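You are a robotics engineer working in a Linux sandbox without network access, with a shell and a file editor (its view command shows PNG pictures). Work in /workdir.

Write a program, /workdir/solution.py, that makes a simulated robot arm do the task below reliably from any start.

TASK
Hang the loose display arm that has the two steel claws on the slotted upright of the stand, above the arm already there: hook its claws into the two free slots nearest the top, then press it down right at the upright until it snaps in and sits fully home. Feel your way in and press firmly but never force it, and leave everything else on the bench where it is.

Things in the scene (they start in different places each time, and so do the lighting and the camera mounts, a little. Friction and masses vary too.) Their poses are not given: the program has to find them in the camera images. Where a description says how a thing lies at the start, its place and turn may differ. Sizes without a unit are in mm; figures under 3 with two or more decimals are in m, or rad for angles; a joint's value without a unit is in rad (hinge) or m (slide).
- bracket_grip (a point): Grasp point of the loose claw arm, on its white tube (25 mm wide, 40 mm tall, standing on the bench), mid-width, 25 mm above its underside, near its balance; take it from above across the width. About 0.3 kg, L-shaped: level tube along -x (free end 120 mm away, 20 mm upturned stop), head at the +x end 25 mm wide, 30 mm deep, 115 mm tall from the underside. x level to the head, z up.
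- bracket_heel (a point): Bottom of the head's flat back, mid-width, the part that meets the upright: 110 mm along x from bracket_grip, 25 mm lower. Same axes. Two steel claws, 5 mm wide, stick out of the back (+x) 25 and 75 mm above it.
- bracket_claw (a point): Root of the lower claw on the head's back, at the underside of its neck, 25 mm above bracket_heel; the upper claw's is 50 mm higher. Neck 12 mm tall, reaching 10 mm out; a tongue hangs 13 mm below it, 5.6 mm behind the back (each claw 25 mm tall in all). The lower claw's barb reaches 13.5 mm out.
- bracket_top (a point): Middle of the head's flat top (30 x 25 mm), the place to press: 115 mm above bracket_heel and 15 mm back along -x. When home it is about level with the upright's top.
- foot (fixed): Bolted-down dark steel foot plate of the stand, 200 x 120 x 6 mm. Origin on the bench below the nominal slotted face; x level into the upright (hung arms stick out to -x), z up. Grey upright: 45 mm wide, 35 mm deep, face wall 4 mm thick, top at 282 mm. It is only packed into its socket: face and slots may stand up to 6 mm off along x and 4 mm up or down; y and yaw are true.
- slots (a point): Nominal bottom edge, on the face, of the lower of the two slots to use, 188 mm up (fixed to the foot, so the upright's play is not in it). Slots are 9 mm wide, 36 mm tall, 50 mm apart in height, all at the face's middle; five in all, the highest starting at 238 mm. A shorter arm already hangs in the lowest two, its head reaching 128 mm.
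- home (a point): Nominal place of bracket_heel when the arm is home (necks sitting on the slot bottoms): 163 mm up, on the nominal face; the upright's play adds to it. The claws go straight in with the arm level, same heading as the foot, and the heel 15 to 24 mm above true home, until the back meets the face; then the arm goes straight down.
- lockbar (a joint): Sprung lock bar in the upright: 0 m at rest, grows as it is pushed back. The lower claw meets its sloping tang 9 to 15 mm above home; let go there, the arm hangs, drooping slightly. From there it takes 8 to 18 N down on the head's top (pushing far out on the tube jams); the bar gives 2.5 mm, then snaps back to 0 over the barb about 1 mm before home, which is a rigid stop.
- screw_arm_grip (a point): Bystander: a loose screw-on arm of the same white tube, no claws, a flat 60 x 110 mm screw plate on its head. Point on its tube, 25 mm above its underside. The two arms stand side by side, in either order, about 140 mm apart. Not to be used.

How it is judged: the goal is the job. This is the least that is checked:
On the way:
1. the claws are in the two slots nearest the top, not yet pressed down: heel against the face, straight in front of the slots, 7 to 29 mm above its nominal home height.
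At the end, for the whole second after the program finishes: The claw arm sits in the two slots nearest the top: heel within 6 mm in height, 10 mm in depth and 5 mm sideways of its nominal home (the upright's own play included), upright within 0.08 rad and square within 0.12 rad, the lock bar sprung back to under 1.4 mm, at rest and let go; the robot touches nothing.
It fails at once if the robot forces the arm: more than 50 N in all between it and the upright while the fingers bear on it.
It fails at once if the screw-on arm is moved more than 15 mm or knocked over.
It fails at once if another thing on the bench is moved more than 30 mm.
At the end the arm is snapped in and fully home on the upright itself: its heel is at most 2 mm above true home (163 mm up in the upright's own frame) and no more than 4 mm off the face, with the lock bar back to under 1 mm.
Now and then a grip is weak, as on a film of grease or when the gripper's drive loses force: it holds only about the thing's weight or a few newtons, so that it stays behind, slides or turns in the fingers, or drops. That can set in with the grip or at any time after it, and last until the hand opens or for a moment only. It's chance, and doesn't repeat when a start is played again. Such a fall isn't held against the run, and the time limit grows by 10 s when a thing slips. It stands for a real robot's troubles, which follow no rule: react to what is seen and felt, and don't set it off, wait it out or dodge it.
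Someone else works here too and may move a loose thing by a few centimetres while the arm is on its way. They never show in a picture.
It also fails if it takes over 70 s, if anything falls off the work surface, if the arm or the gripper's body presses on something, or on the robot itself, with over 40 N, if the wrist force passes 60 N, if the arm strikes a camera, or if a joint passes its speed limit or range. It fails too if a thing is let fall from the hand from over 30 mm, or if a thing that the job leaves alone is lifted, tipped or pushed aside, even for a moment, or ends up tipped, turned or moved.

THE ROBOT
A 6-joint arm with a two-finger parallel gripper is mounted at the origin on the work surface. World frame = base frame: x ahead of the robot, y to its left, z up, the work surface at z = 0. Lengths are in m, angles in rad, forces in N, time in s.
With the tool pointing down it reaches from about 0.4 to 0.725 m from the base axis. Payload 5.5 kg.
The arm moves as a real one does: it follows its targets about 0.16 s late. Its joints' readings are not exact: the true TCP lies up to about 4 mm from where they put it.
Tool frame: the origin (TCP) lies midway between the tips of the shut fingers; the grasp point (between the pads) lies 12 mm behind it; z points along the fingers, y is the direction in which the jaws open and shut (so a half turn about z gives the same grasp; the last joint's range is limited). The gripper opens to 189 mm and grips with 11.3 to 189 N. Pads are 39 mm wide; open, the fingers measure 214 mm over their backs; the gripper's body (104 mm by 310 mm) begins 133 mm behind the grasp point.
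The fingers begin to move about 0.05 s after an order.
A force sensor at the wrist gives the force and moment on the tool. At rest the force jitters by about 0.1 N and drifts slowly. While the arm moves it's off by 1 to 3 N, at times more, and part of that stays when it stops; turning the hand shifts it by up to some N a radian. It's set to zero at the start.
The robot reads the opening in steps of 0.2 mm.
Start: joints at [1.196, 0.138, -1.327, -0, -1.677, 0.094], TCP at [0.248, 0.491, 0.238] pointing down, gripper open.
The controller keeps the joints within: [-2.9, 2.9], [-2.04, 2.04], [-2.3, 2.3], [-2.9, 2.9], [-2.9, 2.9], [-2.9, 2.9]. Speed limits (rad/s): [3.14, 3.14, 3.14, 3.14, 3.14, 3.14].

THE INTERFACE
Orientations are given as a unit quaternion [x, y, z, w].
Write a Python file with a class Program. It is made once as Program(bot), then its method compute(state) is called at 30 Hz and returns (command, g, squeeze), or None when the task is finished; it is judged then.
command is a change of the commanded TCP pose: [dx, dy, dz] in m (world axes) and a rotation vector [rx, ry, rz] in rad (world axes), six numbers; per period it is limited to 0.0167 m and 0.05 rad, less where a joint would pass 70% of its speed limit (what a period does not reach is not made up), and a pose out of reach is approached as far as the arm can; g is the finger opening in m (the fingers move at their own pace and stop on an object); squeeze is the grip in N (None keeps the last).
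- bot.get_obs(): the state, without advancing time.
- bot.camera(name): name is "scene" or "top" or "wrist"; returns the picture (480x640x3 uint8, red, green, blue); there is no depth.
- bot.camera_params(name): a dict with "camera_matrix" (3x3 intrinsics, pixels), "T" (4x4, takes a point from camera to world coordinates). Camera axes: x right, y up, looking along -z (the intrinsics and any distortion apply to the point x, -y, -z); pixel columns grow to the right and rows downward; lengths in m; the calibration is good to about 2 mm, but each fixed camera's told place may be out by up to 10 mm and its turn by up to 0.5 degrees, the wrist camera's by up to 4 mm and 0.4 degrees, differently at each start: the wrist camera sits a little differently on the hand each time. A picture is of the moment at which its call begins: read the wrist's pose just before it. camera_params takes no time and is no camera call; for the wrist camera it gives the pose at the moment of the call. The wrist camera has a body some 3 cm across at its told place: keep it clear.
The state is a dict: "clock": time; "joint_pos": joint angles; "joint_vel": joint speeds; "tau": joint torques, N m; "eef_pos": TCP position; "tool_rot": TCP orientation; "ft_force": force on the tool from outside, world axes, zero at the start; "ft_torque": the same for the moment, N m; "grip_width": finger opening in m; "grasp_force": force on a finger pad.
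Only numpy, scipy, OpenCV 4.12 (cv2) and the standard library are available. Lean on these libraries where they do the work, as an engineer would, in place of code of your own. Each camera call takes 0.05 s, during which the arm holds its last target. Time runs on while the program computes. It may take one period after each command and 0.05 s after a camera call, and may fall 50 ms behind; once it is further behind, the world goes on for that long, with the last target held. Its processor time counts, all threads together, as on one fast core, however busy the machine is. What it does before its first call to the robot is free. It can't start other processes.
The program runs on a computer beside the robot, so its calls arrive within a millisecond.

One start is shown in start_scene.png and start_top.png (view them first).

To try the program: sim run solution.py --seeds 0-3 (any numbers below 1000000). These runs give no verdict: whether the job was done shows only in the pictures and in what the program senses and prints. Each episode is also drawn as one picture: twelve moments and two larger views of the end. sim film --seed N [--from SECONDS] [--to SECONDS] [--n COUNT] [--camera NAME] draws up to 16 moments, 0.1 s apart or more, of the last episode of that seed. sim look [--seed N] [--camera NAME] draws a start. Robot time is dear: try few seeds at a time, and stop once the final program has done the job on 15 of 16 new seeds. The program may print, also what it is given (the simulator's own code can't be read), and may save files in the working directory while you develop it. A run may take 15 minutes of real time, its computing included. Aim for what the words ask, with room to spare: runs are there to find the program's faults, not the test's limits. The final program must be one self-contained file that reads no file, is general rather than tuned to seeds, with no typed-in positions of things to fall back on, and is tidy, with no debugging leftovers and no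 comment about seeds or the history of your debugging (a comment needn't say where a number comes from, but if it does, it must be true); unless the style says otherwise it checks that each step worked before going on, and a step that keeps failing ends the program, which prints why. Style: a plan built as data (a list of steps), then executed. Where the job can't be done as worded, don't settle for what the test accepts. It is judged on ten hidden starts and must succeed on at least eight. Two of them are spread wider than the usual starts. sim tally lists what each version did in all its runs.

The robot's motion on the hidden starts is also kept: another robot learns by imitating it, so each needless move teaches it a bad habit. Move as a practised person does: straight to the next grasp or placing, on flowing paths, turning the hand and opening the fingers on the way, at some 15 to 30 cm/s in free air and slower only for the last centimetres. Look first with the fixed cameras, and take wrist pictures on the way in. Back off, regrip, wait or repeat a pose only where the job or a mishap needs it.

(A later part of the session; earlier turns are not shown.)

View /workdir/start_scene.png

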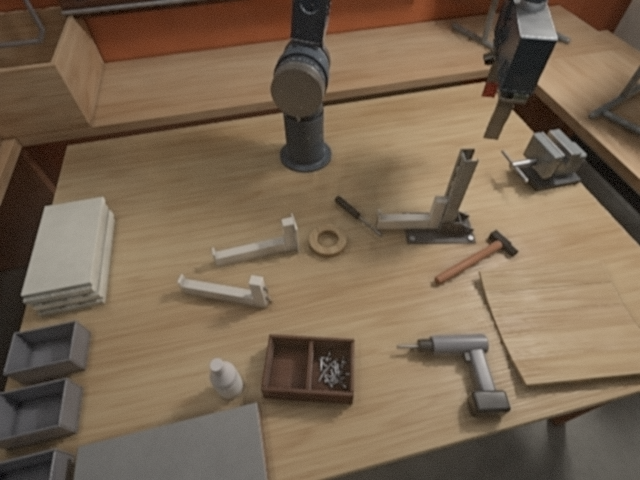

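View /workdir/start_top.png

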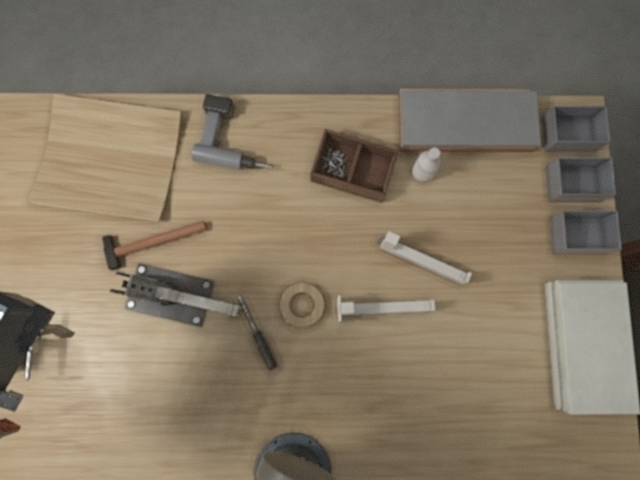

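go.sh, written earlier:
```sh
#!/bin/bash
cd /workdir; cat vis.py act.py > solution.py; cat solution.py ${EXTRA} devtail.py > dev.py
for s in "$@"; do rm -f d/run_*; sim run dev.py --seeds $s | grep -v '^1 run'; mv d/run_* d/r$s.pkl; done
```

```bash
cd /workdir && wc -l vis.py act.py && cat act.py
```

```bash
cd /workdir && cat vis.py; cat go.sh devtail.py sm.py
```

```text
  487 vis.py
  676 act.py
 1163 total


# ------------------------------------------------------------------------------ motion

PERIOD = 1 / 30
LAG = 0.16
CRUISE = 0.27           # m/s in free air
ACCELERATION = 0.7
LEVER = 0.22            # m of travel that take as long as a turn of 1 rad
WRIST_RANGE = 2.8       # usable range of the last joint, either way
HAND_LENGTH = 0.49      # from the wrist's centre to the fingertips
SIDE_OFFSET = 0.0515    # of the hand from the plane of the first axis
INNER_RADIUS = 0.42     # paths keep this far from the base axis


def pose_matrix(pose):
    """A hand pose is (x, y, z, yaw, pitch, roll): angles unwrapped, all zero with the fingers down."""
    return frame(pose[:3], pose[3], pose[4], pose[5] + np.pi)


def pose_vector(T, near_yaw):
    yaw, pitch, roll = Rotation.from_matrix(T[:3, :3] * [1, -1, -1]).as_euler("ZYX")
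    return np.r_[T[:3, 3], near_yaw + wrap(yaw - near_yaw), pitch, roll]


def span(change):
    """Length of a change of pose, with turning counted as travel."""
    return max(norm(change[:3]), LEVER * norm(change[3:]))


def shifted(pose, offset):
    return pose + np.r_[offset, 0, 0, 0]


def last_joint(position, yaw):
    """The last joint's angle with the fingers down."""
    return np.arctan2(position[1], position[0]) + np.arcsin(SIDE_OFFSET / norm(position[:2])) - yaw


def joint_angles(tool):
    """Approximate joint angles for a tool pose, or None if it is near a limit or a singularity."""
    upper_arm, forearm, shoulder = 0.37, 0.5, 0.314
    wrist = apply(tool, (0, 0, -HAND_LENGTH))
    out, up = np.sqrt(max(wrist[:2] @ wrist[:2] - SIDE_OFFSET ** 2, 0)), wrist[2] - shoulder
    elbow = np.arccos(np.clip((out ** 2 + up ** 2 - upper_arm ** 2 - forearm ** 2) / (2 * upper_arm * forearm), -1, 1))
    base = np.arctan2(wrist[1], wrist[0]) + np.arctan2(SIDE_OFFSET, out)
    lean = np.arctan2(out, up) - np.arctan2(forearm * np.sin(elbow), upper_arm + forearm * np.cos(elbow))
    twist, bend, spin = Rotation.from_matrix(frame(yaw=base, pitch=lean + elbow)[:3, :3].T @ tool[:3, :3]).as_euler("ZYZ")
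    if 0.3 < elbow < 2.2 and 0.4 < bend < 2.4 and abs(twist) < 1.5 and abs(wrap(spin - np.pi)) < WRIST_RANGE - 0.15:
        return np.array([base, lean, -elbow, twist, -bend, wrap(spin - np.pi)])
    return None


class Hand:
    """The commanded pose and opening, the latest readings, and smooth ways of moving."""

    def __init__(self, state):
        self.forces, self.tare = deque(maxlen=6), np.zeros(3)
        self.state = state
        self.read(state)
        self.target = pose_vector(self.reading, heading(self.reading))
        self.sent, self.velocity = self.target.copy(), np.zeros(6)
        self.opening, self.squeeze = state["grip_width"], 100.0

    @staticmethod
    def matrix(state):
        return nudge(state["eef_pos"], Rotation.from_quat(state["tool_rot"]).as_rotvec())

    def read(self, state):
        self.dt = np.clip(state["clock"] - self.state["clock"], PERIOD, 2 * PERIOD)
        self.state, self.clock, self.reading = state, state["clock"], self.matrix(state)
        self.forces.append(np.array(state["ft_force"]))

    @property
    def pose(self):
        return pose_vector(self.reading, self.target[3])

    @property
    def force(self):
        return self.forces[-1] - self.tare

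    def zero_force(self):
        self.tare = np.mean(self.forces, axis=0)

    def command(self):
        """The next change of pose, small enough for the controller to follow in full."""
        change = self.target - self.sent
        change /= max(1.0, norm(change[:3]) / 0.012, norm(change[3:]) / 0.044)
        turn = pose_matrix(self.sent + change)[:3, :3] @ pose_matrix(self.sent)[:3, :3].T
        self.sent = self.sent + change
        return np.r_[change[:3], Rotation.from_matrix(turn).as_rotvec()], self.opening, self.squeeze

    def drive(self, velocity):
        change = velocity - self.velocity
        self.velocity = self.velocity + change * min(1.0, 1.5 * ACCELERATION * self.dt / (span(change) + 1e-9))
        self.target = self.target + self.velocity * self.dt

    def travel(self, route, speed=CRUISE, end_speed=0.0):
        """Flow through the (pose, blend radius) pairs of route(), which may change on the way."""
        index = 0
        while True:
            poses, radii = zip(*route())
            while span(poses[index] - self.target) < radii[index]:
                index += 1
                if index == len(poses):
                    return
            ahead = poses[index] - self.target
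            left = span(ahead) + sum(span(b - a) for a, b in zip(poses[index:], poses[index + 1:]))
            direction = ahead / (span(ahead) + 1e-9)
            outward = unit(self.target[:2])
            if norm(self.target[:2]) < min(INNER_RADIUS, norm(poses[index][:2])):
                direction[:2] -= outward * min(0.0, direction[:2] @ outward)
            self.drive(direction * min(speed, np.sqrt(ACCELERATION * left + end_speed ** 2), end_speed + 7 * left))
            yield

    def creep(self, velocity):
        """One period of slow, straight motion."""
        self.velocity = np.r_[velocity, 0, 0, 0]
        self.target = self.target + self.velocity * PERIOD

    def hold(self):
        """Stop where the hand is now, instead of letting it catch up with its target."""
        self.target[:3], self.velocity = self.pose[:3], np.zeros(6)

    def wait(self, condition, seconds):
        """Keep the target until the condition holds; returns whether it did in time."""
        self.velocity, end = np.zeros(6), self.clock + seconds
        while not condition() and self.clock < end:
            yield
        return condition()

    def settle(self, tolerance):
        return self.wait(lambda: span(self.pose - self.target) < tolerance, 0.6)


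# ------------------------------------------------------------------------------- steps

OPEN = 0.058
TUBE_WIDTH = 0.025
SQUEEZE = 100.0
GRASP = frame((0, 0, 0.013), roll=np.pi)    # the tool in the arm's frame
HEEL = np.array([0.110, 0, 0])
HEAD_HEIGHT, HEAD_DEPTH = 0.115, 0.03
HOME = 0.163            # height of the heel at home, in the upright's frame
ENTRY = HOME + 0.018    # and while the claws go in
STANDOFF = 0.06         # gap between heel and face where the carrying ends
CLEARANCE = 0.0005      # and while the arm goes down; the tongues allow 1.6 mm
PROBES = [(0, 0), (3, 0), (-3, 0), (0, 5), (0, -5), (6, 0), (-6, 0)]    # tries for the slots: mm sideways, up
PRESS_SETBACK = 0.0255  # puts the fingertips on the head, 6 mm short of the upright
FINGERTIP = (0, 0, -0.0023)     # where the shut fingers touch, in the tool frame
OVER_CLUTTER = 0.165    # clears the things on the bench
OVER_STAND = 0.33
# Points that stand for the gripper's body and the camera, and for the ground that the arm stands on.
BODY = np.array([*product((-52, 0, 52), range(-155, 156, 31), (-145, -200)), (99, 0, -231), (84, 0, -260)]) * MM
FOOTPRINT = np.array([*product(range(-130, 131, 20), (-25, 0, 25), [10])]) * MM


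class Failed(Exception):
    """A step did not work; the argument says why."""


class Slipped(Failed):
    """The arm is still between the fingers, but badly held."""


class Lost(Failed):
    """The arm is not where it should be."""


def stands(arm):
    return arm[2, 2] > 0.7


def head_grasp(arm, tilt, half_turns):
    """The tool in the frame of a lying arm: across the head's depth, leaning out over its top."""
    side = np.sign(arm[2, 1])
    z = -np.array([0, side * np.cos(tilt), np.sin(tilt)])
    y = np.array([(-1) ** half_turns, 0, 0])
    grasp = nudge((0.095, side * (0.02 * np.sin(tilt) - 0.008), 0.11))
    grasp[:3, :3] = np.column_stack([np.cross(y, z), y, z])
    return grasp


class Job:
    """The steps of the plan.  Each is a generator that yields once a period and raises Failed."""

    def __init__(self, bot, hand):
        self.bot, self.hand = bot, hand
        self.eye = None     # what the wrist camera does meanwhile: a generator too
        self.lookout = hand.target.copy()   # here the robot hides nothing from the fixed cameras
        self.stand_sightings, self.probe = 0, 0
        self.arm_seen, self.arm_misses, self.slips = False, 0, 0

    # -- looking

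    def picture(self, name):
        state, params = self.bot.get_obs(), self.bot.camera_params(name)
        if name != "wrist":
            return View(self.bot.camera(name), params)
        return View(self.bot.camera(name), params, Hand.matrix(state), state["grip_width"])

    def would_show(self, points):
        """Which of some world points a wrist picture taken now would have in its frame."""
        params = self.bot.camera_params("wrist")
        x, y, z = apply(np.linalg.inv(params["T"]), points).T
        u, v, w = np.array(params["camera_matrix"]) @ [x, -y, -z]
        return (u > 10 * w) & (u < 630 * w) & (v > 5 * w) & (v < View.CLEAR_ROWS * w)

    def watch(self, look, interval):
        """Call look() again and again, with a pause after each picture that it takes."""
        while True:
            start = self.hand.clock
            looked = yield from look()
            yield
            while looked and self.hand.clock < start + interval:
                yield

    def look_on_the_way(self):
        belief = self.belief
        if self.stand_sightings < 5 and self.would_show(apply(belief.foot(), [(0, 0, 0), (0.015, 0, 0.28)])).all():
            yield from self.look_at_stand(self.picture("wrist"))
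        elif self.would_show(apply(belief.arm(), [(x, 0, 0.04) for x in (-0.11, -0.05, 0.05, 0.11)])).sum() >= 2:
            yield from self.look_at_loose_arm(self.picture("wrist"))
        else:
            return False
        return True

    def look_at_stand(self, view):
        belief, reaches = self.belief, (5, 3, 2, 2)
        if not self.stand_sightings:
            score, pose = match_near(view, STAND, belief.foot(), camera=belief.camera(view))
            if score < 0.3:
                return
            belief.stand_guess, reaches = pose, (9, 6, 3, 2, 2)
            yield
        fit = yield from belief.fit(view, ("foot", "upright"), reaches)
        if len(fit.found) == 2 and min(fit.found.values()) > GOOD_FIT:
            belief.accept(fit)
            self.stand_sightings += 1

    def look_at_loose_arm(self, view):
        """Follow the arm on the bench; someone may have moved it since the last picture."""
        belief = self.belief
        if self.arm_seen:
            fit = yield from belief.fit(view, ("arm",))
            if fit.found.get("arm", 1) > GOOD_FIT:
                belief.accept(fit)
                return
            self.arm_seen = False
            yield
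        score, pose = match_near(view, CLAW_ARM, belief.arm(), 0.07, 0.4, 0.004, belief.camera(view))
        yield
        sigma = Belief.STANDING if stands(pose) else Belief.LYING
        self.arm_seen = score > 0.25 and (yield from belief.refit_arm(view, pose, sigma))

    def look_at_held_arm(self):
        """Follow the arm in the fingers, and the stand when it comes into view."""
        belief, before = self.belief, self.belief.arm()
        view = self.picture("wrist")
        belief.P[Belief.ARM, Belief.ARM] += np.diag(np.square([3e-4, 0, 1e-4, 0, 1e-3, 0]))
        fit = yield from belief.fit(view, ("arm", "foot", "upright"))
        if fit.found.get("arm", 0) > GOOD_FIT:
            belief.accept(fit)
            self.arm_misses = 0
        else:
            pose = yield from belief.search_hand(view)
            found = yield from belief.refit_arm(view, pose, Belief.SLIPPED)
            self.arm_misses = 0 if found else self.arm_misses + 1
        self.slips += norm(apply(before, HEEL) - apply(belief.arm(), HEEL)) > 0.004
        return True

    # -- poses and checks

    def hand_pose(self, tool, near_yaw):
        return pose_vector(self.belief.reading(tool), near_yaw)

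    def heel_at(self, gap, height):
        """The hand's pose that puts the heel before the slots.  The way in is a slight, sinking swing
        about the wrist that ends level at the face.  No joint then has to reverse for the way down,
        which would make it stick and throw the arm some millimetres off its line."""
        side, up = np.array(PROBES[self.probe]) * MM
        rise = np.interp(gap, (0, 0.015, 0.03, STANDOFF, 0.12), (0, 0.0015, 0.006, 0.026, 0.05))
        heel = frame((-gap, side, height + up + rise), pitch=np.clip(gap, 0, STANDOFF) / HAND_LENGTH)
        arm = self.belief.upright() @ heel @ nudge(-HEEL)
        return self.hand_pose(arm @ np.linalg.inv(self.belief.arm()), self.hang_yaw)

    def in_upright(self, point):
        """Where a point given in the tool frame is now, in the upright's frame."""
        return apply(np.linalg.solve(self.belief.upright(), self.belief.tool(self.hand.reading)), point)

    def heel(self):
        """The heel's gap to the face and its height, taking the current try for the slots as right."""
        x, _, z = self.in_upright(apply(self.belief.arm(), HEEL))
        return -x, z - PROBES[self.probe][1] * MM

    def choose_grasp(self):
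        """Of the two grasps, prefer the one with the camera over the head, unless the last joint
        could then not turn the arm to the stand the short way."""
        arm, foot = self.belief.arm(), self.belief.foot()
        short = wrap(heading(foot) - heading(arm))
        options = []
        for half_turns, turn in product(range(-3, 4), (short, short - 2 * np.pi * np.sign(short))):
            yaw = heading(arm) + half_turns * np.pi
            if max(abs(last_joint(arm[:3, 3], yaw)) + 0.15, abs(last_joint(foot[:3, 3], yaw + turn))) < WRIST_RANGE:
                options.append((abs(turn) + 1.2 * (half_turns % 2), yaw, yaw + turn, half_turns))
        _, self.grasp_yaw, self.hang_yaw, half_turns = min(options)
        self.grasp = frame(yaw=half_turns * np.pi) @ GRASP

    def check_hold(self):
        if self.hand.state["grip_width"] < TUBE_WIDTH - 0.008:
            raise Lost("the arm has left the fingers")
        pose = self.belief.arm()
        sunk, tilt = pose[2, 3] - GRASP[2, 3], abs(pose[2, 0])
        if self.arm_misses >= 3 or self.slips >= 4 or sunk > 0.016 or tilt > 0.25:
            raise Slipped("the arm has slid or turned too far in the fingers")

    # -- the steps

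    def survey(self):
        fingers = self.picture("wrist")
        views = [self.picture("top"), self.picture("scene")]
        score, stand = find_stand(views)
        if score < 0.7:
            raise Failed("the stand is not in the pictures")
        (score, arm), (_, self.screw_arm) = find_arms(views, stand)
        if score < 0.7:
            raise Failed("the claw arm is not in the pictures")
        self.belief = Belief(stand)
        self.belief.leave_arm(arm)
        yield from self.belief.lock_on(fingers, ("left", "right"), Belief.MOUNT.start + 1, (0, -0.003, 0.003))

    def way_past_stand(self, goal, goal_yaw):
        """Waypoints that keep over the upright and give the wrist camera a good look at it."""
< truncated lines 337-368 >
...n and hand.target[2] < 0.09:
                deadline = min(deadline, hand.clock + 1.5)
            if hand.clock > deadline:
                raise Lost("the wrist camera does not find the claw arm")
            if norm(hand.forces[-1]) > 20:
                hand.hold()
                raise Lost("the fingers have run into something")
            yield

    def close_on(self, width, squeeze):
        hand = self.hand
        yield from hand.settle(0.008)
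        hand.opening, hand.squeeze = 0.0, squeeze
        firm = yield from hand.wait(lambda: hand.state["grasp_force"] > 0.97 * squeeze, 0.7)
        if not firm or abs(hand.state["grip_width"] - width) > 0.003:
            raise Failed("the fingers have no firm hold")

    def grip(self):
        hand = self.hand
        yield from self.close_on(TUBE_WIDTH, SQUEEZE)
        self.picked_at, self.rest = hand.target.copy(), self.belief.arm()
        self.belief.take_arm(hand.reading)
        self.arm_misses = self.slips = self.probe = 0
        self.face_gap = CLEARANCE

    def carry(self):
        hand = self.hand
        lifted = shifted(hand.target, (ENTRY - 0.005) * UP)

        def route():
            return [(lifted, 0.05), (self.heel_at(0.12, ENTRY), 0.05), (self.heel_at(STANDOFF, ENTRY), 0.005)]

        self.eye = self.watch(self.look_at_held_arm, 0.3)
        for _ in hand.travel(route, end_speed=0.08):
            self.check_hold()
            if hand.pose[2] < 0.1 and (self.slips or hand.state["grasp_force"] < 0.93 * SQUEEZE):
                raise Slipped("the grip is weak")
            yield

    def insert(self):
        """Slide the claws into the slots until the head's back is at the face, by sight or by touch."""
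        hand, inward = self.hand, self.belief.foot()[:3, 0]
        aim, slips, deadline = STANDOFF, self.slips, hand.clock + 5
        self.eye = self.watch(self.look_at_held_arm, 0.3)
        while True:
            self.check_hold()
            gap, _ = self.heel()
            if gap > 0.018:
                hand.zero_force()
                if gap < 0.025 and (self.slips > slips or self.arm_misses):
                    raise Failed("the arm has shifted in the fingers")
            else:
                self.eye = None
                if -hand.force @ inward > 2.2:
                    self.face_gap = gap + 0.3 * MM
                    break
                if gap < self.face_gap + 0.6 * MM:
                    break
            if hand.clock > deadline:
                raise Failed("the hand does not get to the face")
            speed = np.interp(aim, (0.013, 0.022, STANDOFF), (0.012, 0.04, 0.09))
            aim = max(aim - speed * hand.dt, self.face_gap)
            hand.target = self.heel_at(aim, ENTRY)
            yield
        if gap > 0.006:
            hand.hold()
            self.probe, self.face_gap = (self.probe + 1) % len(PROBES), CLEARANCE
            raise Failed("the claws have met the face beside the slots")

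    def back_off(self):
        """Draw the claws out, at the height at which they go in, and line up for another try."""
        hand = self.hand
        gap, _ = self.heel()
        if gap < 0.006:
            yield from hand.travel(lambda: [(self.heel_at(max(gap, 0.001), ENTRY + 0.002), 0.001)], speed=0.03)
            yield from hand.settle(0.002)
        drawn = shifted(hand.target, -max(0.0, 0.02 - gap) * self.belief.foot()[:3, 0])
        self.eye = self.watch(self.look_at_held_arm, 0.3)
        for _ in hand.travel(lambda: [(drawn, 0.005), (self.heel_at(STANDOFF, ENTRY), 0.003)], speed=0.08):
            self.check_hold()
            yield

    def lower(self):
        """Go down along the face until the lock bar takes the arm's weight."""
        hand, inward = self.hand, self.belief.foot()[:3, 0]
        aim, deadline = ENTRY, hand.clock + 3
        while True:
            self.check_hold()
            _, height = self.heel()
            push = -hand.force @ inward
            support = hand.force[2] - 0.5 * abs(push)       # less the friction on the face
            if height < HOME + 0.0095 or (height < HOME + 0.016 and support > 6 and push > 3):
                break
            if norm(hand.force) > 28 or hand.clock > deadline:
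                hand.hold()
                raise Failed("the arm jams on the way down")
            if support > 4 and push < 3 and height > HOME + 0.0115:     # the tongues stand on the slots' bottoms
                aim, self.face_gap = height, max(self.face_gap - 0.005 * PERIOD, -0.004)
            else:
                aim = max(aim - 0.016 * PERIOD, height - 0.008)
            hand.target = self.heel_at(self.face_gap, aim)
            yield
        hand.hold()
        yield from self.look_at_held_arm()
        arm = np.linalg.solve(self.belief.upright(), self.belief.tool(hand.reading)) @ self.belief.arm()
        x, _, z = apply(arm, HEEL + 0.065 * UP)     # at the upper claw's tongue
        if self.arm_misses or -x > self.face_gap + 0.0025 or z - 0.065 > HOME + 0.016 + PROBES[self.probe][1] * MM:
            self.face_gap -= 0.5 * MM
            raise Failed("the picture does not show the arm hooked in")

    def let_go(self):
        """Open, rise over the head, and shut the fingers there."""
        hand, upright = self.hand, self.belief.upright()
        _, height = self.heel()
        hand.opening = 0.045
        if not (yield from hand.wait(lambda: hand.state["grip_width"] > TUBE_WIDTH + 0.005, 1.0)):
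            raise Failed("the fingers do not open")
        self.belief.leave_arm(upright @ nudge(height * UP - HEEL))
        top = height + HEAD_HEIGHT
        tool = upright @ nudge((-PRESS_SETBACK, 0, top + 0.008)) @ nudge(-self.grasp[:3, 3]) @ self.grasp
        lean = np.clip((norm(tool[:2, 3]) - 0.70) / 0.45, 0, 0.08)      # for reach, if the stand is far out
        tool[:3, :3] = nudge((0, 0, 0), lean * unit(np.cross(tool[:3, 3], UP)))[:3, :3] @ tool[:3, :3]
        over = self.hand_pose(tool, self.hang_yaw)
        corner = over + 0.5 * (hand.target - over)
        corner[2] = over[2] + 0.014
        for _ in hand.travel(lambda: [(corner, 0.03), (over, 0.002)], end_speed=0.02):
            if self.in_upright((0, 0, 0))[2] > top + 0.002:
                hand.opening = 0.0
            yield
        hand.target, hand.opening = over, 0.0
        if not (yield from hand.wait(lambda: hand.state["grip_width"] < 0.012, 0.8)):
            raise Failed("the fingers do not shut over the head")

    def press(self):
        """Press on the head until it has snapped past the lock bar and stands on the rigid stop."""
        hand, touched = self.hand, False
        while True:
            left = self.in_upright(FINGERTIP)[2] - HEAD_HEIGHT - HOME - PROBES[self.probe][1] * MM / 2
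            if left > 0.016 and not touched:
                hand.zero_force()
            force = hand.force[2]
            touched |= force > 3
            if force > (11 if left < 0.0012 else 21):
                break
            if left < -0.007:
                raise Lost("the arm is not on the upright")
            hand.creep(-UP * (0.025 if left > 0.016 else 0.011 if force < 8 else 0.006))
            yield
        hand.hold()
        if left > 0.0035:
            raise Failed(f"the arm stops {left / MM:.0f} mm above home")

    def ease_off(self):
        clear = shifted(self.hand.target, 0.016 * UP)
        yield from self.hand.travel(lambda: [(clear, 0.001)], speed=0.05)
        yield from self.hand.settle(0.003)

    def withdraw(self):
        clear = shifted(self.hand.target, 0.03 * UP)
        yield from self.hand.travel(lambda: [(clear, 0.002)])
        yield from self.hand.settle(0.004)

    def put_down(self):
        """Take a badly held arm back to where it stood, and let the bench level it in a light grip."""
        hand = self.hand
        way = []
        if norm((hand.target - self.picked_at)[:2]) > 0.03:
            high = max(hand.target[2], ENTRY + 0.02)
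            away = shifted(hand.target, -0.05 * self.belief.foot()[:3, 0])
            way = [(away, 0.025), (shifted(self.picked_at, high * UP), 0.04)]
        height = 0.11 if self.arm_misses else 0.03 + 0.15 * abs(self.belief.arm()[2, 0])
        low = shifted(self.picked_at, min(height, hand.pose[2] - self.picked_at[2]) * UP)
        for _ in hand.travel(lambda: way + [(low, 0.003)], end_speed=0.03):
            if hand.state["grip_width"] < TUBE_WIDTH - 0.008:
                raise Lost("the arm has left the fingers")
            yield
        hand.squeeze, hand.tare = 15.0, np.zeros(3)
        while hand.force[2] < 8 and hand.pose[2] > self.picked_at[2] + 0.001:
            hand.creep(-UP * (0.04 if hand.pose[2] > 0.04 else 0.02))
            yield
        hand.hold()
        self.belief.leave_arm(self.rest)

    def open_hand(self):
        self.hand.opening = OPEN
        if not (yield from self.hand.wait(lambda: self.hand.state["grip_width"] > OPEN - 0.008, 1.0)):
            raise Failed("the fingers do not open")

    def search(self):
        """Find the arm again: right below if it merely stayed behind, otherwise with the fixed cameras."""
        hand, belief = self.hand, self.belief
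        hand.opening, self.arm_seen = max(hand.opening, OPEN), False
        if belief.held and norm((hand.pose - self.picked_at)[:2]) < 0.02:
            belief.leave_arm(self.rest)
            stop = np.r_[self.picked_at[:2], max(hand.target[2], 0.08), self.picked_at[3:]]
            yield from hand.travel(lambda: [(stop, 0.003)])
            yield from hand.settle(0.005)
            yield from self.look_at_loose_arm(self.picture("wrist"))
            if self.arm_seen:
                return
        risen = np.r_[limited(hand.target[:2], 0.69), OVER_STAND, hand.target[3], 0, 0]
        aside = np.r_[self.lookout[:2], OVER_STAND, self.lookout[3:]]
        lifted = shifted(hand.target, max(0.0, 0.2 - hand.target[2]) * UP)
        yield from hand.travel(lambda: [(lifted, 0.03), (risen, 0.03), (aside, 0.02)])
        yield from hand.settle(0.03)
        views = [self.picture("top"), self.picture("scene")]
        score, arm = find_fallen_arm(views, belief.foot(), self.screw_arm)
        if score < 0.7:
            raise Failed("the claw arm is not on the bench")
        belief.leave_arm(arm)
        if not stands(arm):
            self.plan_righting(Clutter(views[0], belief.foot(), arm))
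            return "reach for head"

    def plan_righting(self, clutter):
        """Choose a grasp on the lying arm's head, and a free place to stand it, that the robot can do."""
        arm = self.belief.arm()
        spots = [frame((r * np.cos(a), r * np.sin(a), 0), yaw) for r, a, yaw in
                 product(np.arange(0.46, 0.67, 0.04), np.arange(-0.9, 0.3, 0.1), ALL_TURNS[::3])]
        spots.sort(key=lambda spot: norm((spot - arm)[:3, 3]) + 0.15 * abs(wrap(heading(spot) - heading(arm))))
        spots = [spot for spot in spots if clutter.clear(apply(spot, FOOTPRINT))]
        for tilt in (0.6, 0.4, 0.2):
            grasps = [head_grasp(arm, tilt, half_turns) for half_turns in (0, 1)]
            grasps = [grasp for grasp in grasps if clutter.clear(apply(arm @ grasp, BODY))]
            for spot, grasp in product(spots, grasps):
                pick, place = joint_angles(arm @ grasp), joint_angles(spot @ grasp)
                if pick is not None and place is not None and clutter.clear(apply(spot @ grasp, BODY)):
                    self.grasp, self.spot = grasp, spot
                    self.grasp_yaw, self.spot_yaw = pick[0] - pick[5], place[0] - place[5]
                    return
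        raise Failed("the claw arm lies where the hand cannot stand it up")

    def stand_up(self):
        """Take the lying arm by its head, roll it upright in the air and set it down."""
        hand = self.hand
        yield from self.close_on(HEAD_DEPTH, 150.0)
        held = np.linalg.solve(self.belief.arm(), self.belief.tool(hand.reading))
        held[0, 3] = self.grasp[0, 3]
        down = self.hand_pose(self.spot @ held, self.spot_yaw)
        lifted, above = shifted(hand.target, 0.2 * UP), shifted(down, 0.15 * UP)
        for _ in hand.travel(lambda: [(lifted, 0.04), (above, 0.03), (shifted(down, 0.012 * UP), 0.002)], 0.2):
            if hand.state["grip_width"] < HEAD_DEPTH - 0.01:
                raise Lost("the arm has left the fingers")
            yield
        yield from hand.settle(0.003)
        hand.zero_force()
        while hand.force[2] < 4 and hand.pose[2] > down[2] - 0.012:
            hand.creep(-0.015 * UP)
            yield
        hand.hold()
        yield from self.open_hand()
        self.belief.leave_arm(self.spot)
        clear = shifted(hand.target, 0.1 * UP)
        yield from hand.travel(lambda: [(clear, 0.03)], end_speed=0.15)


Step = namedtuple("Step", "name action then on_failure tries")
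MISHAPS = {Lost: "search", Slipped: "put down"}

PLAN = [
    Step("survey", Job.survey, "reach", "survey", 2),
    Step("reach", Job.reach, "grip", "search", 4),
    Step("grip", Job.grip, "carry", "open", 4),
    Step("carry", Job.carry, "insert", "put down", 4),
    Step("insert", Job.insert, "lower", "back off", 9),
    Step("lower", Job.lower, "let go", "back off", 3),
    Step("let go", Job.let_go, "press", None, 1),
    Step("press", Job.press, "withdraw", "ease off", 3),
    Step("withdraw", Job.withdraw, None, None, 1),
    # Only after a mishap:
    Step("back off", Job.back_off, "insert", "put down", 3),
    Step("ease off", Job.ease_off, "press", None, 1),
    Step("put down", Job.put_down, "open", "search", 3),
    Step("open", Job.open_hand, "reach", None, 1),
    Step("search", Job.search, "reach", "search", 2),
    Step("reach for head", Job.reach, "stand up", "search", 2),
    Step("stand up", Job.stand_up, "reach", "search", 3),
]


class Program:
    def __init__(self, bot):
        self.hand = Hand(bot.get_obs())
        self.job = Job(bot, self.hand)
        self.run = self.execute(PLAN)

    def execute(self, plan):
        steps, failures = {step.name: step for step in plan}, Counter()
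        self.step = plan[0]
        while self.step:
            step, self.job.eye = self.step, None
            try:
                detour = yield from step.action(self.job)
                self.step = steps.get(detour or step.then)
            except Failed as reason:
                failures[step.name] += 1
                print(f"{self.hand.clock:.1f} s, step '{step.name}': {reason}.")
                if failures[step.name] >= step.tries:
                    print("Giving up.")
                    return
                self.step = steps[MISHAPS.get(type(reason), step.on_failure)]
        print("The claw arm is snapped in and home.")

    def compute(self, state):
        self.hand.read(state)
        if self.job.eye:
            next(self.job.eye)
        try:
            next(self.run)
        except StopIteration:
            return None
        return self.hand.command()
```

```text
"""Hang the claw arm in the two top slots of the stand and press it home.

The fixed cameras give rough places.  Wrist pictures taken on the move refine them, along
with the camera's own mounting, by fitting box models to edges.  The last millimetres are
done by touch.  The job itself is the list PLAN at the end of the file.
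"""
import copy
from collections import Counter, deque, namedtuple
from itertools import product

import cv2
import numpy as np
from scipy.spatial.transform import Rotation

cv2.setNumThreads(1)
MM = 1e-3
UP = np.array([0.0, 0.0, 1.0])
norm = np.linalg.norm


# ---------------------------------------------------------------------------- geometry

def frame(position=(0, 0, 0), yaw=0.0, pitch=0.0, roll=0.0):
    T = np.eye(4)
    T[:3, :3] = Rotation.from_euler("ZYX", [yaw, pitch, roll]).as_matrix()
    T[:3, 3] = position
    return T


def nudge(position, rotvec=(0, 0, 0)):
    T = np.eye(4)
    T[:3, :3] = cv2.Rodrigues(np.array(rotvec, float))[0]
    T[:3, 3] = position
    return T


def apply(T, points):
    return np.asarray(points) @ T[:3, :3].T + T[:3, 3]


def heading(T):
    return np.arctan2(T[1, 0], T[0, 0])


def wrap(angle):
    return (angle + np.pi) % (2 * np.pi) - np.pi


def unit(vectors):
    return vectors / (norm(vectors, axis=-1, keepdims=True) + 1e-12)


def limited(vector, length):
    return unit(vector) * min(length, norm(vector))


class Shape:
    """A union of boxes (x0, x1, y0, y1, z0, z1, edge radius; mm), with points along its convex edges."""

    def __init__(self, boxes, spacing=5.0, only=None):
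        boxes = np.array(boxes, float) * MM
        spans = boxes[:, :6].reshape(-1, 3, 2)
        self.low, self.high = spans[..., 0], spans[..., 1]
        self.corners = np.array([list(product(*span)) for span in spans])
        rows, radii = [], []
        for (span, radius), axis, i, j in product(zip(spans, boxes[:, 6]), range(3), (0, 1), (0, 1)):
            along, a, b = np.roll(np.eye(3), -axis, axis=0)
            start, end = span[axis] + [radius, -radius]
            count = round((end - start) / MM / (spacing if axis != 1 else spacing / 2) - 0.2)
            corner = a * span[(axis + 1) % 3, i] + b * span[(axis + 2) % 3, j]
            for t in np.linspace(start, end, 2 * count + 1)[1::2]:
                rows.append((corner + t * along, along, a * (2 * i - 1), b * (2 * j - 1)))
                radii.append([radius])
        point, along, a, b = np.array(rows).transpose(1, 0, 2)
        convex = ~np.any([self.contains(point + 0.2 * MM * d) for d in (a + b, a - b, b - a)], axis=0)
        if only:
            convex &= only(*point.T / MM)
        self.points, self.along, self.a, self.b, self.radius = (
            column[convex] for column in (point, along, a, b, np.array(radii)))

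    def contains(self, points):
        return ((points[:, None] > self.low) & (points[:, None] < self.high)).all(2).any(1)

    def hides(self, eye, points):
        """Which points have the shape between them and the eye (all in the shape's frame)."""
        inverse = 1 / (points - eye + 1e-12).T[:, :, None]
        t0, t1 = (self.low - eye).T[:, None] * inverse, (self.high - eye).T[:, None] * inverse
        enter, leave = np.minimum(t0, t1).max(0), np.maximum(t0, t1).min(0)
        return ((enter < leave) & (enter < 1) & (leave > 0)).any(1)

    def seen_from(self, eye):
        """Where each edge point appears, and whether it is crisp: a rounded edge is so only in outline."""
        ray = unit(eye - self.points)
        facing = np.minimum((ray * self.a).sum(1), (ray * self.b).sum(1))
        outward = unit(np.cross(self.along, ray))
        outward *= np.sign((outward * (self.a + self.b)).sum(1, keepdims=True))
        return self.points + self.radius * (outward - self.a - self.b), (facing < 0.08) | (self.radius[:, 0] == 0)


# The arms have their origin below the grasp point, on the tube's underside.
TUBE = [(-120, 80, -12.5, 12.5, 0, 40, 2), (80, 110, -12.5, 12.5, 0, 115, 2), (-120, -114, -12.5, 12.5, 40, 60, 0)]
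CLAW_ARM = Shape(TUBE + [(110, 120, -2.5, 2.5, z, z + 12, 0) for z in (25, 75)]
                 + [(115.6, 120, -2.5, 2.5, z - 13, z, 0) for z in (25, 75)])
SCREW_ARM = Shape(TUBE + [(110, 114, -30, 30, 0, 110, 0)])
RESTS = [np.eye(4), frame((0, 0, 0.0125), roll=np.pi / 2), frame((0, 0, 0.0125), roll=-np.pi / 2)]

# The stand's parts have their origin on the bench below the slotted face.
FOOT_BOXES = [(-100, 100, -60, 60, 0, 6, 0)]
HUNG_BOXES = [(-180, -30, -12.5, 12.5, 13, 53, 2), (-30, 0, -12.5, 12.5, 13, 128, 2)]
FOOT = Shape(FOOT_BOXES, spacing=8.0)
UPRIGHT = Shape([(0, 4, -22.5, -4.5, 60, 282, 0), (0, 4, 4.5, 22.5, 60, 282, 0), (0, 4, -4.5, 4.5, 274, 282, 0),
                 (4, 35, -22.5, -20, 60, 282, 0), (4, 35, 20, 22.5, 60, 282, 0)]
                + [(0, 4, -4.5, 4.5, z - 14, z, 0) for z in (138, 188, 238)])
UPRIGHT_CLUTTER = Shape(HUNG_BOXES + [(0.3, 35, -22.2, 22.2, 0, 270, 0), (-1, 36, -24, 24, 7, 70, 0)])
STAND = Shape(FOOT_BOXES + HUNG_BOXES + [(0, 35, -22.5, 22.5, 0, 282, 0)])

# One finger in the tool frame, with its gripping face at y = 0.  Only the outline of its tip is fitted.
FINGER = Shape([(-18.5, 18.5, 0, 3.5, -47, -4, 0), (-18.8, 18.8, 3.5, 12.5, -47, -2.3, 0),
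                (-21, 21, 6, 28, -70, -22, 0), (-24, 24, 8, 42, -140, -60, 0)], spacing=2.0,
               only=lambda x, y, z: ((y < 0.1) & (z > -4.1)) | ((abs(x) > 18.7) & (z > -2.4)))


def finger_frames(tool, opening):
    return tool @ nudge((0, opening / 2, 0)), tool @ nudge((0, -opening / 2, 0), (0, 0, np.pi))


# ------------------------------------------------------------------------------ vision

class View:
    """A picture and where it was taken from; for the wrist also the hand's pose and opening."""

    CLEAR_ROWS = 318    # below this row the wrist camera may be looking at the gripper's body

    def __init__(self, image, params, tool=None, opening=None):
        self.K, self.T = np.array(params["camera_matrix"]), np.array(params["T"])
        self.tool, self.opening = tool, opening
        image = image if tool is None else image[:self.CLEAR_ROWS]
        red, green, blue = cv2.split(cv2.GaussianBlur(image.astype(np.float32), (0, 0), 0.7))
        self.light, self.tint = (red + green + blue) / 3, red - blue
        warmth = self.tint / (red + blue + 20)      # high on wood, in light or shadow
        self.grey = np.clip(1.8 * (1 - warmth / float(np.percentile(warmth[::8, ::8], 60))), 0, 1)
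        if tool is not None:
            for finger in finger_frames(tool, opening):
                for box in self.pixels(apply(np.linalg.solve(self.T, finger), FINGER.corners)):
                    cv2.fillConvexPoly(self.grey, cv2.convexHull(box.astype(np.int32)), Overhead.UNSEEN)

    def pixels(self, points):
        """Pixels of points given in the camera frame."""
        return points[..., :2] / np.maximum(-points[..., 2:], MM) * [self.K[0, 0], -self.K[1, 1]] + self.K[:2, 2]

    def shows(self, pixels):
        return ((pixels > 3) & (pixels < np.array(self.light.shape[::-1]) - 4)).all(-1)

    def edge_offsets(self, pixels, normals, reach):
        """Distance along each normal to the likeliest edge within reach, and its strength."""
        steps = np.arange(-reach - 1.5, reach + 1.6, 0.5)
        tangents = normals[:, ::-1] * [1, -1]
        grid = (pixels[:, None, None] + np.array([-1.2, 0, 1.2])[:, None, None] * tangents[:, None, None]
                + steps[:, None] * normals[:, None, None]).reshape(len(pixels), -1, 2).astype(np.float32)
        slope = 0
        for channel, gain in ((self.light, 1), (self.tint, 1.4)):
            profile = cv2.remap(channel, grid, None, cv2.INTER_LINEAR, borderMode=cv2.BORDER_REPLICATE)
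            profile = gain * profile.reshape(len(pixels), 3, -1).mean(1)
            slope = slope + (profile[:, 2:] - profile[:, :-2]) ** 2
        slope = np.sqrt(slope)
        left, middle, right, steps = slope[:, :-2], slope[:, 1:-1], slope[:, 2:], steps[2:-2]
        merit = ((middle >= left) & (middle > right)) * middle * np.exp(-(steps / reach) ** 2)
        best = np.arange(len(pixels)), merit.argmax(1)
        bend = np.minimum((left - 2 * middle + right)[best], -1e-6)
        offsets = steps[best[1]] + np.clip(0.25 * (left - right)[best] / bend, -0.5, 0.5)
        return offsets, middle[best] * (merit[best] > 0)


class Overhead:
    """A view redrawn on a level plane as a map of what is not wood, for matching outlines."""

    HEIGHT = 0.03
    HALF = 0.24     # half the side of an outline's template
    UNSEEN = 0.3

    def __init__(self, view, centre, radius, cell, camera=None):
        camera = view.T if camera is None else camera
        self.eye, self.centre, self.cell = camera[:3, 3], np.array(centre[:2]), cell
        self.half, self.radius = int(self.HALF / cell), int(radius / cell)
        reach = self.half + self.radius
        plane = np.array([[cell, 0, centre[0] - reach * cell], [0, cell, centre[1] - reach * cell],
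                          [0, 0, self.HEIGHT], [0, 0, 1]])
        homography = view.K @ np.diag([1, -1, -1]) @ np.linalg.inv(camera)[:3] @ plane
        self.map = cv2.warpPerspective(view.grey, homography, (2 * reach + 1,) * 2,
                                       flags=cv2.INTER_LINEAR | cv2.WARP_INVERSE_MAP, borderValue=self.UNSEEN)

    def scores(self, shape, pose):
        """For each shift of the pose: how much greyer its outline is inside than around."""
        rays = apply(pose, shape.corners) - self.eye
        flat = self.eye[:2] + rays[..., :2] * (self.HEIGHT - self.eye[2]) / np.minimum(rays[..., 2:], -0.01)
        inside = np.zeros((2 * self.half + 1,) * 2, np.uint8)
        for polygon in ((flat - self.centre) / self.cell + self.half) * 16:
            cv2.fillConvexPoly(inside, cv2.convexHull(polygon.astype(np.int32)), 1, shift=4)
        around = cv2.dilate(inside, None, iterations=round(0.012 / self.cell))
        x, y, w, h = cv2.boundingRect(around)
        inside, ring = (mask[y:y + h, x:x + w].astype(np.float32) for mask in (inside, around - inside))
        window = self.map[y:y + h + 2 * self.radius, x:x + w + 2 * self.radius]
        return cv2.matchTemplate(window, inside / inside.sum() - ring / ring.sum(), cv2.TM_CCORR)

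    def matches(self, shape, pose, turns, count=1):
        """The best few (score, pose), well apart, among shifts and turns of a pose at the centre."""
        poses = [nudge(pose[:3, 3], turn * UP) @ nudge(-pose[:3, 3]) @ pose for turn in turns]
        scores = np.array([self.scores(shape, turned) for turned in poses])
        which, scores = scores.argmax(0), scores.max(0)
        found = []
        for _ in range(count):
            _, score, _, (column, row) = cv2.minMaxLoc(scores)
            shift = np.array([column - self.radius, row - self.radius, 0]) * self.cell
            found.append((score, nudge(shift) @ poses[which[row, column]]))
            cv2.circle(scores, (column, row), round(0.08 / self.cell), -1, cv2.FILLED)
        return found


def match_near(view, shape, pose, radius=0.03, turn=0.1, cell=0.003, camera=None):
    turns = np.linspace(-turn, turn, 2 * round(turn / 0.05) + 1)
    return Overhead(view, pose[:3, 3], radius, cell, camera).matches(shape, pose, turns)[0]


WORKSPACE = frame((0.5, 0, 0))
ALL_TURNS = np.linspace(-np.pi, np.pi, 40, endpoint=False)


def best_in_both(views, shape, poses):
    """Of some rough poses, the one that suits both fixed views best: (score, refined pose)."""
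    results = []
    for pose in poses:
        score, pose = match_near(views[0], shape, pose)
        results.append((score + match_near(views[1], shape, pose, turn=0)[0], pose))
    return max(results, key=lambda result: result[0])


def find_stand(views):
    rough = Overhead(views[0], WORKSPACE[:3, 3], 0.45, 0.008).matches(STAND, WORKSPACE, ALL_TURNS, 4)
    return best_in_both(views, STAND, [pose for _, pose in rough])


def find_fallen_arm(views, stand, screw_arm):
    """(score, pose) of the claw arm, whether it stands or lies on a side."""
    overhead, results = Overhead(views[0], WORKSPACE[:3, 3], 0.56, 0.007), []
    others = np.array([apply(stand, (-0.1, 0, 0)), screw_arm[:3, 3]])
    for rest in RESTS:
        rough = [pose for _, pose in overhead.matches(CLAW_ARM, WORKSPACE @ rest, ALL_TURNS, 5)
                 if norm(others[:, :2] - pose[:2, 3], axis=1).min() > 0.045][:2]
        if rough:
            results.append(best_in_both(views, CLAW_ARM, rough + [pose @ frame(yaw=np.pi) for pose in rough]))
    return max(results, key=lambda result: result[0], default=(0, None))


def find_arms(views, stand):
    """(score, pose) of the claw arm and of the screw-on arm."""
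    rough = Overhead(views[0], WORKSPACE[:3, 3], 0.56, 0.007).matches(CLAW_ARM, WORKSPACE, ALL_TURNS, 5)
    hung = apply(stand, (-0.1, 0, 0))
    places = [pose for _, pose in rough if norm(pose[:3, 3] - hung) > 0.1][:3]
    claws, screws = ([best_in_both(views, shape, [pose, pose @ frame(yaw=np.pi)]) for pose in places]
                     for shape in (CLAW_ARM, SCREW_ARM))
    pairs = [(claw, screw) for i, claw in enumerate(claws) for j, screw in enumerate(screws) if i != j]
    return max(pairs, key=lambda pair: pair[0][0] + pair[1][0])


class Clutter:
    """A cautious map of how high things stand on the bench, from the top view."""

    def __init__(self, view, stand, arm):
        self.view, self.stand = view, stand
        contrast = np.abs(view.light - cv2.medianBlur(view.light.astype(np.uint8), 31))
        things = ((view.grey > 0.5) | (contrast > 0.2 * view.light)).astype(np.float32)
        self.heights = things * np.where((view.grey > 0.5) & (view.light > 0.8 * np.median(view.light)), 0.135, 0.06)
        for box in self.pixels(apply(arm, CLAW_ARM.corners)):
            outline = cv2.convexHull(box.astype(np.int32))
            cv2.fillConvexPoly(self.heights, outline, 0)
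            cv2.polylines(self.heights, [outline], True, 0, 9)
        self.heights = cv2.dilate(cv2.morphologyEx(self.heights, cv2.MORPH_OPEN, np.ones((2, 2))), np.ones((11, 11)))

    def pixels(self, points):
        return self.view.pixels(apply(np.linalg.inv(self.view.T), points))

    def clear(self, points):
        pixels = self.pixels(points * [1, 1, 0] + 0.04 * UP).astype(np.float32)
        heights = cv2.remap(self.heights, pixels[None], None, cv2.INTER_NEAREST)[0]
        heights[norm((points - apply(self.stand, (0.017, 0, 0)))[:, :2], axis=1) < 0.06] = 0.3
        return (points[:, 2] > heights).all()


Fit = namedtuple("Fit", "x P found")
GOOD_FIT = 0.6      # share of a part's edge points that must be found


class Belief:
    """Recursive least-squares estimate of the parts' poses and of the robot's own errors."""

    MOUNT = slice(0, 6)     # wrist camera's shift and turn from its told mounting
    ZOOM = slice(6, 7)      # its relative error of focal length
    TILT = slice(7, 10)     # true tool orientation against the joints' readings
    SAG = slice(10, 11)     # true tool height against them
    WARP = slice(11, 17)    # how the tool's position error changes across the bench
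    JITTER = slice(17, 20)  # what remains of that error in one picture
    BASE = slice(20, 23)    # foot: x, y, yaw
    PLAY = slice(23, 25)    # upright in its socket: x, z
    ARM = slice(25, 31)     # claw arm: shift and turn
    STANDING = [0.01, 0.01, 1e-4, 1e-4, 1e-4, 0.1]      # how far off a rough pose of the arm may be
    LYING = [0.01, 0.003, 0.01, 0.03, 0.1, 0.02]
    SLIPPED = [0.005, 1e-4, 0.005, 0.002, 0.05, 0.001]

    def __init__(self, stand):
        self.stand_guess, self.arm_guess, self.held = stand, np.eye(4), False
        sigma = ([0.0025] * 3 + [0.004] * 3 + [0.004] + [0.003] * 3 + [0.002] + [0.003] * 6 + [0.0003] * 3
                 + [0.01, 0.01, 0.05] + [0.004, 0.003] + self.STANDING)
        self.x, self.P = np.zeros(len(sigma)), np.diag(np.square(sigma))

    def forget(self, block, sigma):
        self.x[block], self.P[block], self.P[:, block] = 0, 0, 0
        self.P[block, block] = np.diag(np.square(sigma))

    def place_arm(self, pose, sigma):
        """Start afresh from a pose of the arm: in the world, or in the tool frame while it is held."""
        self.arm_guess = pose
        self.forget(self.ARM, sigma)

    def leave_arm(self, pose):
        self.held = False
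        self.place_arm(pose, self.STANDING)

    def take_arm(self, reading):
        """The fingers have closed: they centre and square the arm, and leave its height as it was."""
        def in_hand(x):
            return np.linalg.solve(self.tool(reading, x), self.arm(x))

        pose = in_hand(self.x)
        height_row = [(in_hand(self.x + step)[2, 3] - pose[2, 3]) / 1e-5 for step in 1e-5 * np.eye(len(self.x))]
        carry_over = np.eye(len(self.x))
        carry_over[self.ARM] = np.outer([0, 0, -1, 0, 0, 0], height_row)
        self.P = carry_over @ self.P @ carry_over.T
        self.P[self.ARM, self.ARM] += np.diag(np.square([0.002, 1e-4, 0.0004, 0.002, 0.004, 0.001]))
        self.x[self.ARM], self.held = 0, True
        self.arm_guess = frame(pose[:3, 3] * [1, 0, 1], 0 if pose[0, 0] > 0 else np.pi, roll=np.pi)

    def tool(self, reading, x=None):
        """The true tool pose for a pose that the joints report."""
        x = self.x if x is None else x
        error = x[self.WARP].reshape(3, 2) @ (reading - WORKSPACE)[:2, 3] + x[self.SAG] * UP
        T = nudge((0, 0, 0), x[self.TILT]) @ reading
        T[:3, 3] = reading[:3, 3] + error
        return T

    def reading(self, tool):
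        """The pose to command so that the tool truly gets to a pose."""
        return self.tool(tool, -self.x)

    def camera(self, view, x=None):
        x = self.x if x is None else x
        mount = np.linalg.solve(view.tool, view.T) @ nudge(x[self.MOUNT][:3], x[self.MOUNT][3:])
        return self.tool(view.tool, x) @ mount

    def foot(self, x=None):
        dx, dy, yaw = (self.x if x is None else x)[self.BASE]
        return self.stand_guess @ nudge((dx, dy, 0), (0, 0, yaw))

    def upright(self, x=None):
        dx, dz = (self.x if x is None else x)[self.PLAY]
        return self.foot(x) @ nudge((dx, 0, dz))

    def arm(self, x=None):
        """The arm's pose in the world, or in the tool frame while it is held."""
        offset = (self.x if x is None else x)[self.ARM]
        return self.arm_guess @ nudge(offset[:3], offset[3:])

    def layout(self, view, x):
        """Poses of the parts in the camera frame, stretched by the error of focal length."""
        zoom = 1 + x[self.ZOOM][0]
        eye = np.diag([zoom, zoom, 1, 1]) @ np.linalg.inv(self.camera(view, x))
        bench, hand = eye @ nudge(x[self.JITTER]), eye @ self.tool(view.tool, x)
        left, right = finger_frames(hand, view.opening)
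        return {"foot": bench @ self.foot(x), "upright": bench @ self.upright(x),
                "arm": (hand if self.held else bench) @ self.arm(x), "left": left, "right": right}

    SHAPES = {"foot": FOOT, "upright": UPRIGHT, "arm": CLAW_ARM, "left": FINGER, "right": FINGER}
    BLOCKERS = [("upright", UPRIGHT_CLUTTER), *SHAPES.items()]

    def visible_edges(self, view, part, poses):
        """The part's edge points that the view shows, and their directions, in the part's frame."""
        shape = self.SHAPES[part]
        points, crisp = shape.seen_from(np.linalg.inv(poses[part])[:3, 3])
        probes = apply(poses[part], shape.points + 0.1 * MM * (shape.a + shape.b))
        index = np.flatnonzero(crisp & view.shows(view.pixels(probes)))
        for name, blocker in self.BLOCKERS:
            back = np.linalg.inv(poses[name])
            index = index[~blocker.hides(back[:3, 3], apply(back, probes[index]))]
        return points[index], shape.along[index]

    def fit(self, view, parts, reaches=(5, 3, 2, 2)):
        """Fit the parts' edges in a wrist view, pausing between stages.  The result holds, for each
        part in view, the share of edge points found: lengthwise or crosswise, whichever is less."""
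        self.forget(self.JITTER, [0.0003] * 3)
        poses = self.layout(view, self.x)
        shown = {part: self.visible_edges(view, part, poses) for part in parts}
        shown = {part: edges for part, edges in shown.items() if len(edges[0]) >= 15}
        if not shown:
            return Fit(self.x, self.P, {})

        def project(x, ahead=0.0):
            poses = self.layout(view, x)
            return view.pixels(np.vstack([apply(poses[part], points + ahead * along)
                                          for part, (points, along) in shown.items()]))

        owner = np.concatenate([[part] * len(points) for part, (points, _) in shown.items()])
        crosswise = np.concatenate([along[:, 0] < 0.5 for _, along in shown.values()])
        # Errors along an edge are shared, so many points count for little more than a few.
        worth = np.concatenate([[min(1.0, 20 / len(points))] * len(points) for points, _ in shown.values()])
        pixels = project(self.x)
        normals = unit(project(self.x, MM) - pixels)[:, ::-1] * [1, -1]
        J = np.array([((project(self.x + step) - pixels) * normals).sum(1) / 1e-5
                      for step in 1e-5 * np.eye(len(self.x))]).T
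        yield
        change, prior = np.zeros_like(self.x), np.linalg.inv(self.P)
        for reach in reaches:
            offsets, strength = view.edge_offsets(project(self.x + change), normals, reach)
            target = offsets + J @ change
            for tolerance in (0.8 * reach, 0.5 * reach, 0.4 * reach):
                miss = (target - J @ change) / tolerance
                weight = worth * np.clip((strength - 2) / 10, 0, 1) / (1 + miss ** 2) ** 2 / 0.6 ** 2
                information = prior + J.T @ (weight[:, None] * J)
                change = np.linalg.solve(information, J.T @ (weight * target))
        hit = (np.abs(target - J @ change) < 1.2) & (strength > 4)
        found = {part: min(hit[group].mean() for group in ((owner == part) & crosswise, (owner == part) & ~crosswise)
                           if group.sum() >= 6) for part in shown}
        weight *= [found[part] > GOOD_FIT for part in owner]
        P = np.linalg.inv(prior + J.T @ (weight[:, None] * J))
        return Fit(self.x + P @ J.T @ (weight * target), P, found)

    def accept(self, fit):
        self.x, self.P = fit.x, fit.P

    def lock_on(self, view, parts, index, starts):
        """Fit from several starting values of one parameter, lest parallel edges be mistaken for
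        each other.  Accepts the best fit if it is good, and returns whether it was."""
        best_share, best = GOOD_FIT, None
        for start in starts:
            trial = copy.deepcopy(self)
            trial.x[index] += start
            fit = yield from trial.fit(view, parts, (9, 6, 3, 2, 2))
            share = min(fit.found.get(part, 0) for part in parts)
            if share > best_share:
                best_share, best = share, fit
            if share > 0.85:
                break
            yield
        if best:
            self.accept(best)
        return best is not None

    def refit_arm(self, view, pose, sigma):
        """Fit the arm afresh from a rough pose; the belief changes only if that works."""
        trial = copy.deepcopy(self)
        trial.place_arm(pose, sigma)
        found = yield from trial.lock_on(view, ("arm",), self.ARM.start, (0, -0.005, 0.005))
        if found:
            self.arm_guess, self.x, self.P = pose, trial.x, trial.P
        return found

    def search_hand(self, view):
        """The arm's likeliest pose after it has slid or turned between the fingers."""
        gradients = [np.dstack([cv2.Sobel(channel, cv2.CV_32F, *order, scale=0.125) for order in ((1, 0), (0, 1))])
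                     for channel in (view.light, view.tint)]
        strength = np.abs(gradients[0]) + np.abs(gradients[1])
        strength = cv2.dilate(np.minimum(strength, 15), np.ones((3, 3)))
        poses, before = self.layout(view, self.x), self.arm()
        hand = poses["arm"] @ np.linalg.inv(before)
        shifts = np.array(list(product(np.arange(-30, 31, 1.0), [0], np.arange(-12, 25, 4.0)))) * MM
        best_score, best = 0, before
        for pitch in np.linspace(-0.4, 0.4, 17):
            pose = nudge((0, 0, 0), (0, pitch, 0)) @ before
            points, along = self.visible_edges(view, "arm", {**poses, "arm": hand @ pose})
            crosswise = along[:, 1] > 0.5
            if min(crosswise.sum(), (~crosswise).sum()) >= 6:
                pixels = view.pixels(apply(hand, apply(pose, points) + shifts[:, None]))
                seen = cv2.remap(strength, pixels.astype(np.float32), None, cv2.INTER_NEAREST)
                scores = seen[:, crosswise, 1].mean(1) + seen[:, ~crosswise, 0].mean(1) - 4 * abs(pitch)
                if scores.max() > best_score:
                    best_score, best = scores.max(), nudge(shifts[scores.argmax()]) @ pose
            if round(pitch / 0.05) % 4 == 0:
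                yield
        return best
#!/bin/bash
cd /workdir; cat vis.py act.py > solution.py; cat solution.py ${EXTRA} devtail.py > dev.py
for s in "$@"; do rm -f d/run_*; sim run dev.py --seeds $s | grep -v '^1 run'; python3 pack.py $s; done

import pickle as _pk, os as _os, time as _t
_P=Program
class Program(_P):
    def __init__(s,bot):
        me=s;s.out=open('/workdir/d/run_0','wb')
        class Lst(list):
            def append(l,o):
                list.append(l,0);_pk.dump((l.k,o),me.out);me.out.flush()
        s.L,s.pics,s.fits=Lst(),Lst(),Lst();s.L.k,s.pics.k,s.fits.k=0,1,2
        class B:
            get_obs=staticmethod(bot.get_obs);camera_params=staticmethod(bot.camera_params)
            def camera(_,n):
                st=bot.get_obs();p=bot.camera_params(n);im=bot.camera(n);me.pics.append((n,st,p,im));return im
        s.bot=B();_P.__init__(s,s.bot)
        of=Belief.__dict__.get('_fit',Belief.fit);Belief._fit=of
        def fit(b,view,parts,*a,**k):
            n=len(me.pics)-1;g=(b.stand_guess,b.arm_guess,b.held)
            r=yield from of(b,view,parts,*a,**k)
            me.fits.append((n,me.hand.clock,r.found,r.x.copy(),g));return r
        Belief.fit=fit
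    def compute(s,st):
        try:r=_P.compute(s,st)
        except Exception:
            import traceback;print(traceback.format_exc());r=None
        j=s.job;q=None
        if hasattr(j,'belief'):
            b=j.belief;q=j.in_upright(apply(b.arm(),HEEL)) if b.held else j.in_upright((0,0,0))
            s.L.append(dict(st=st,step=s.step.name if s.step else "end",q=q,f=b.foot()[:3,:3].T@s.hand.force,tgt=s.hand.target.copy(),sent=s.hand.sent.copy(),arm=b.arm(),held=b.held))
        if r is None:
            for n in('scene','wrist'):s.bot.camera(n)
        return r
import pickle,sys
from du import *
for s in sys.argv[1:]:
    L,P,F=pickle.load(open(f'd/r{s}.pkl','rb'));out=[];seq=[]
    for l in L:
        if not seq or seq[-1][0]!=l['step']:seq.append((l['step'],[]))
        seq[-1][1].append(l)
    print('seed',s,'flipped' if any(l['held'] and l['arm'][0,0]<0 for l in L) else '','j6max %.2f'%max(abs(l['st']['joint_pos'][5]) for l in L))
    for n,ls in seq:
        f=np.array([l['f'] for l in ls]);print('   %-9s'%n,'%.1f-%.1f'%(ls[0]['st']['clock'],ls[-1]['st']['clock']),'fmax',f[abs(f).argmax(0),[0,1,2]].round(1),'endq',ls[-1]['q']*1e3,'arm',ls[-1]['arm'][:3,3]*1e3 if ls[-1]['held'] else '')
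```

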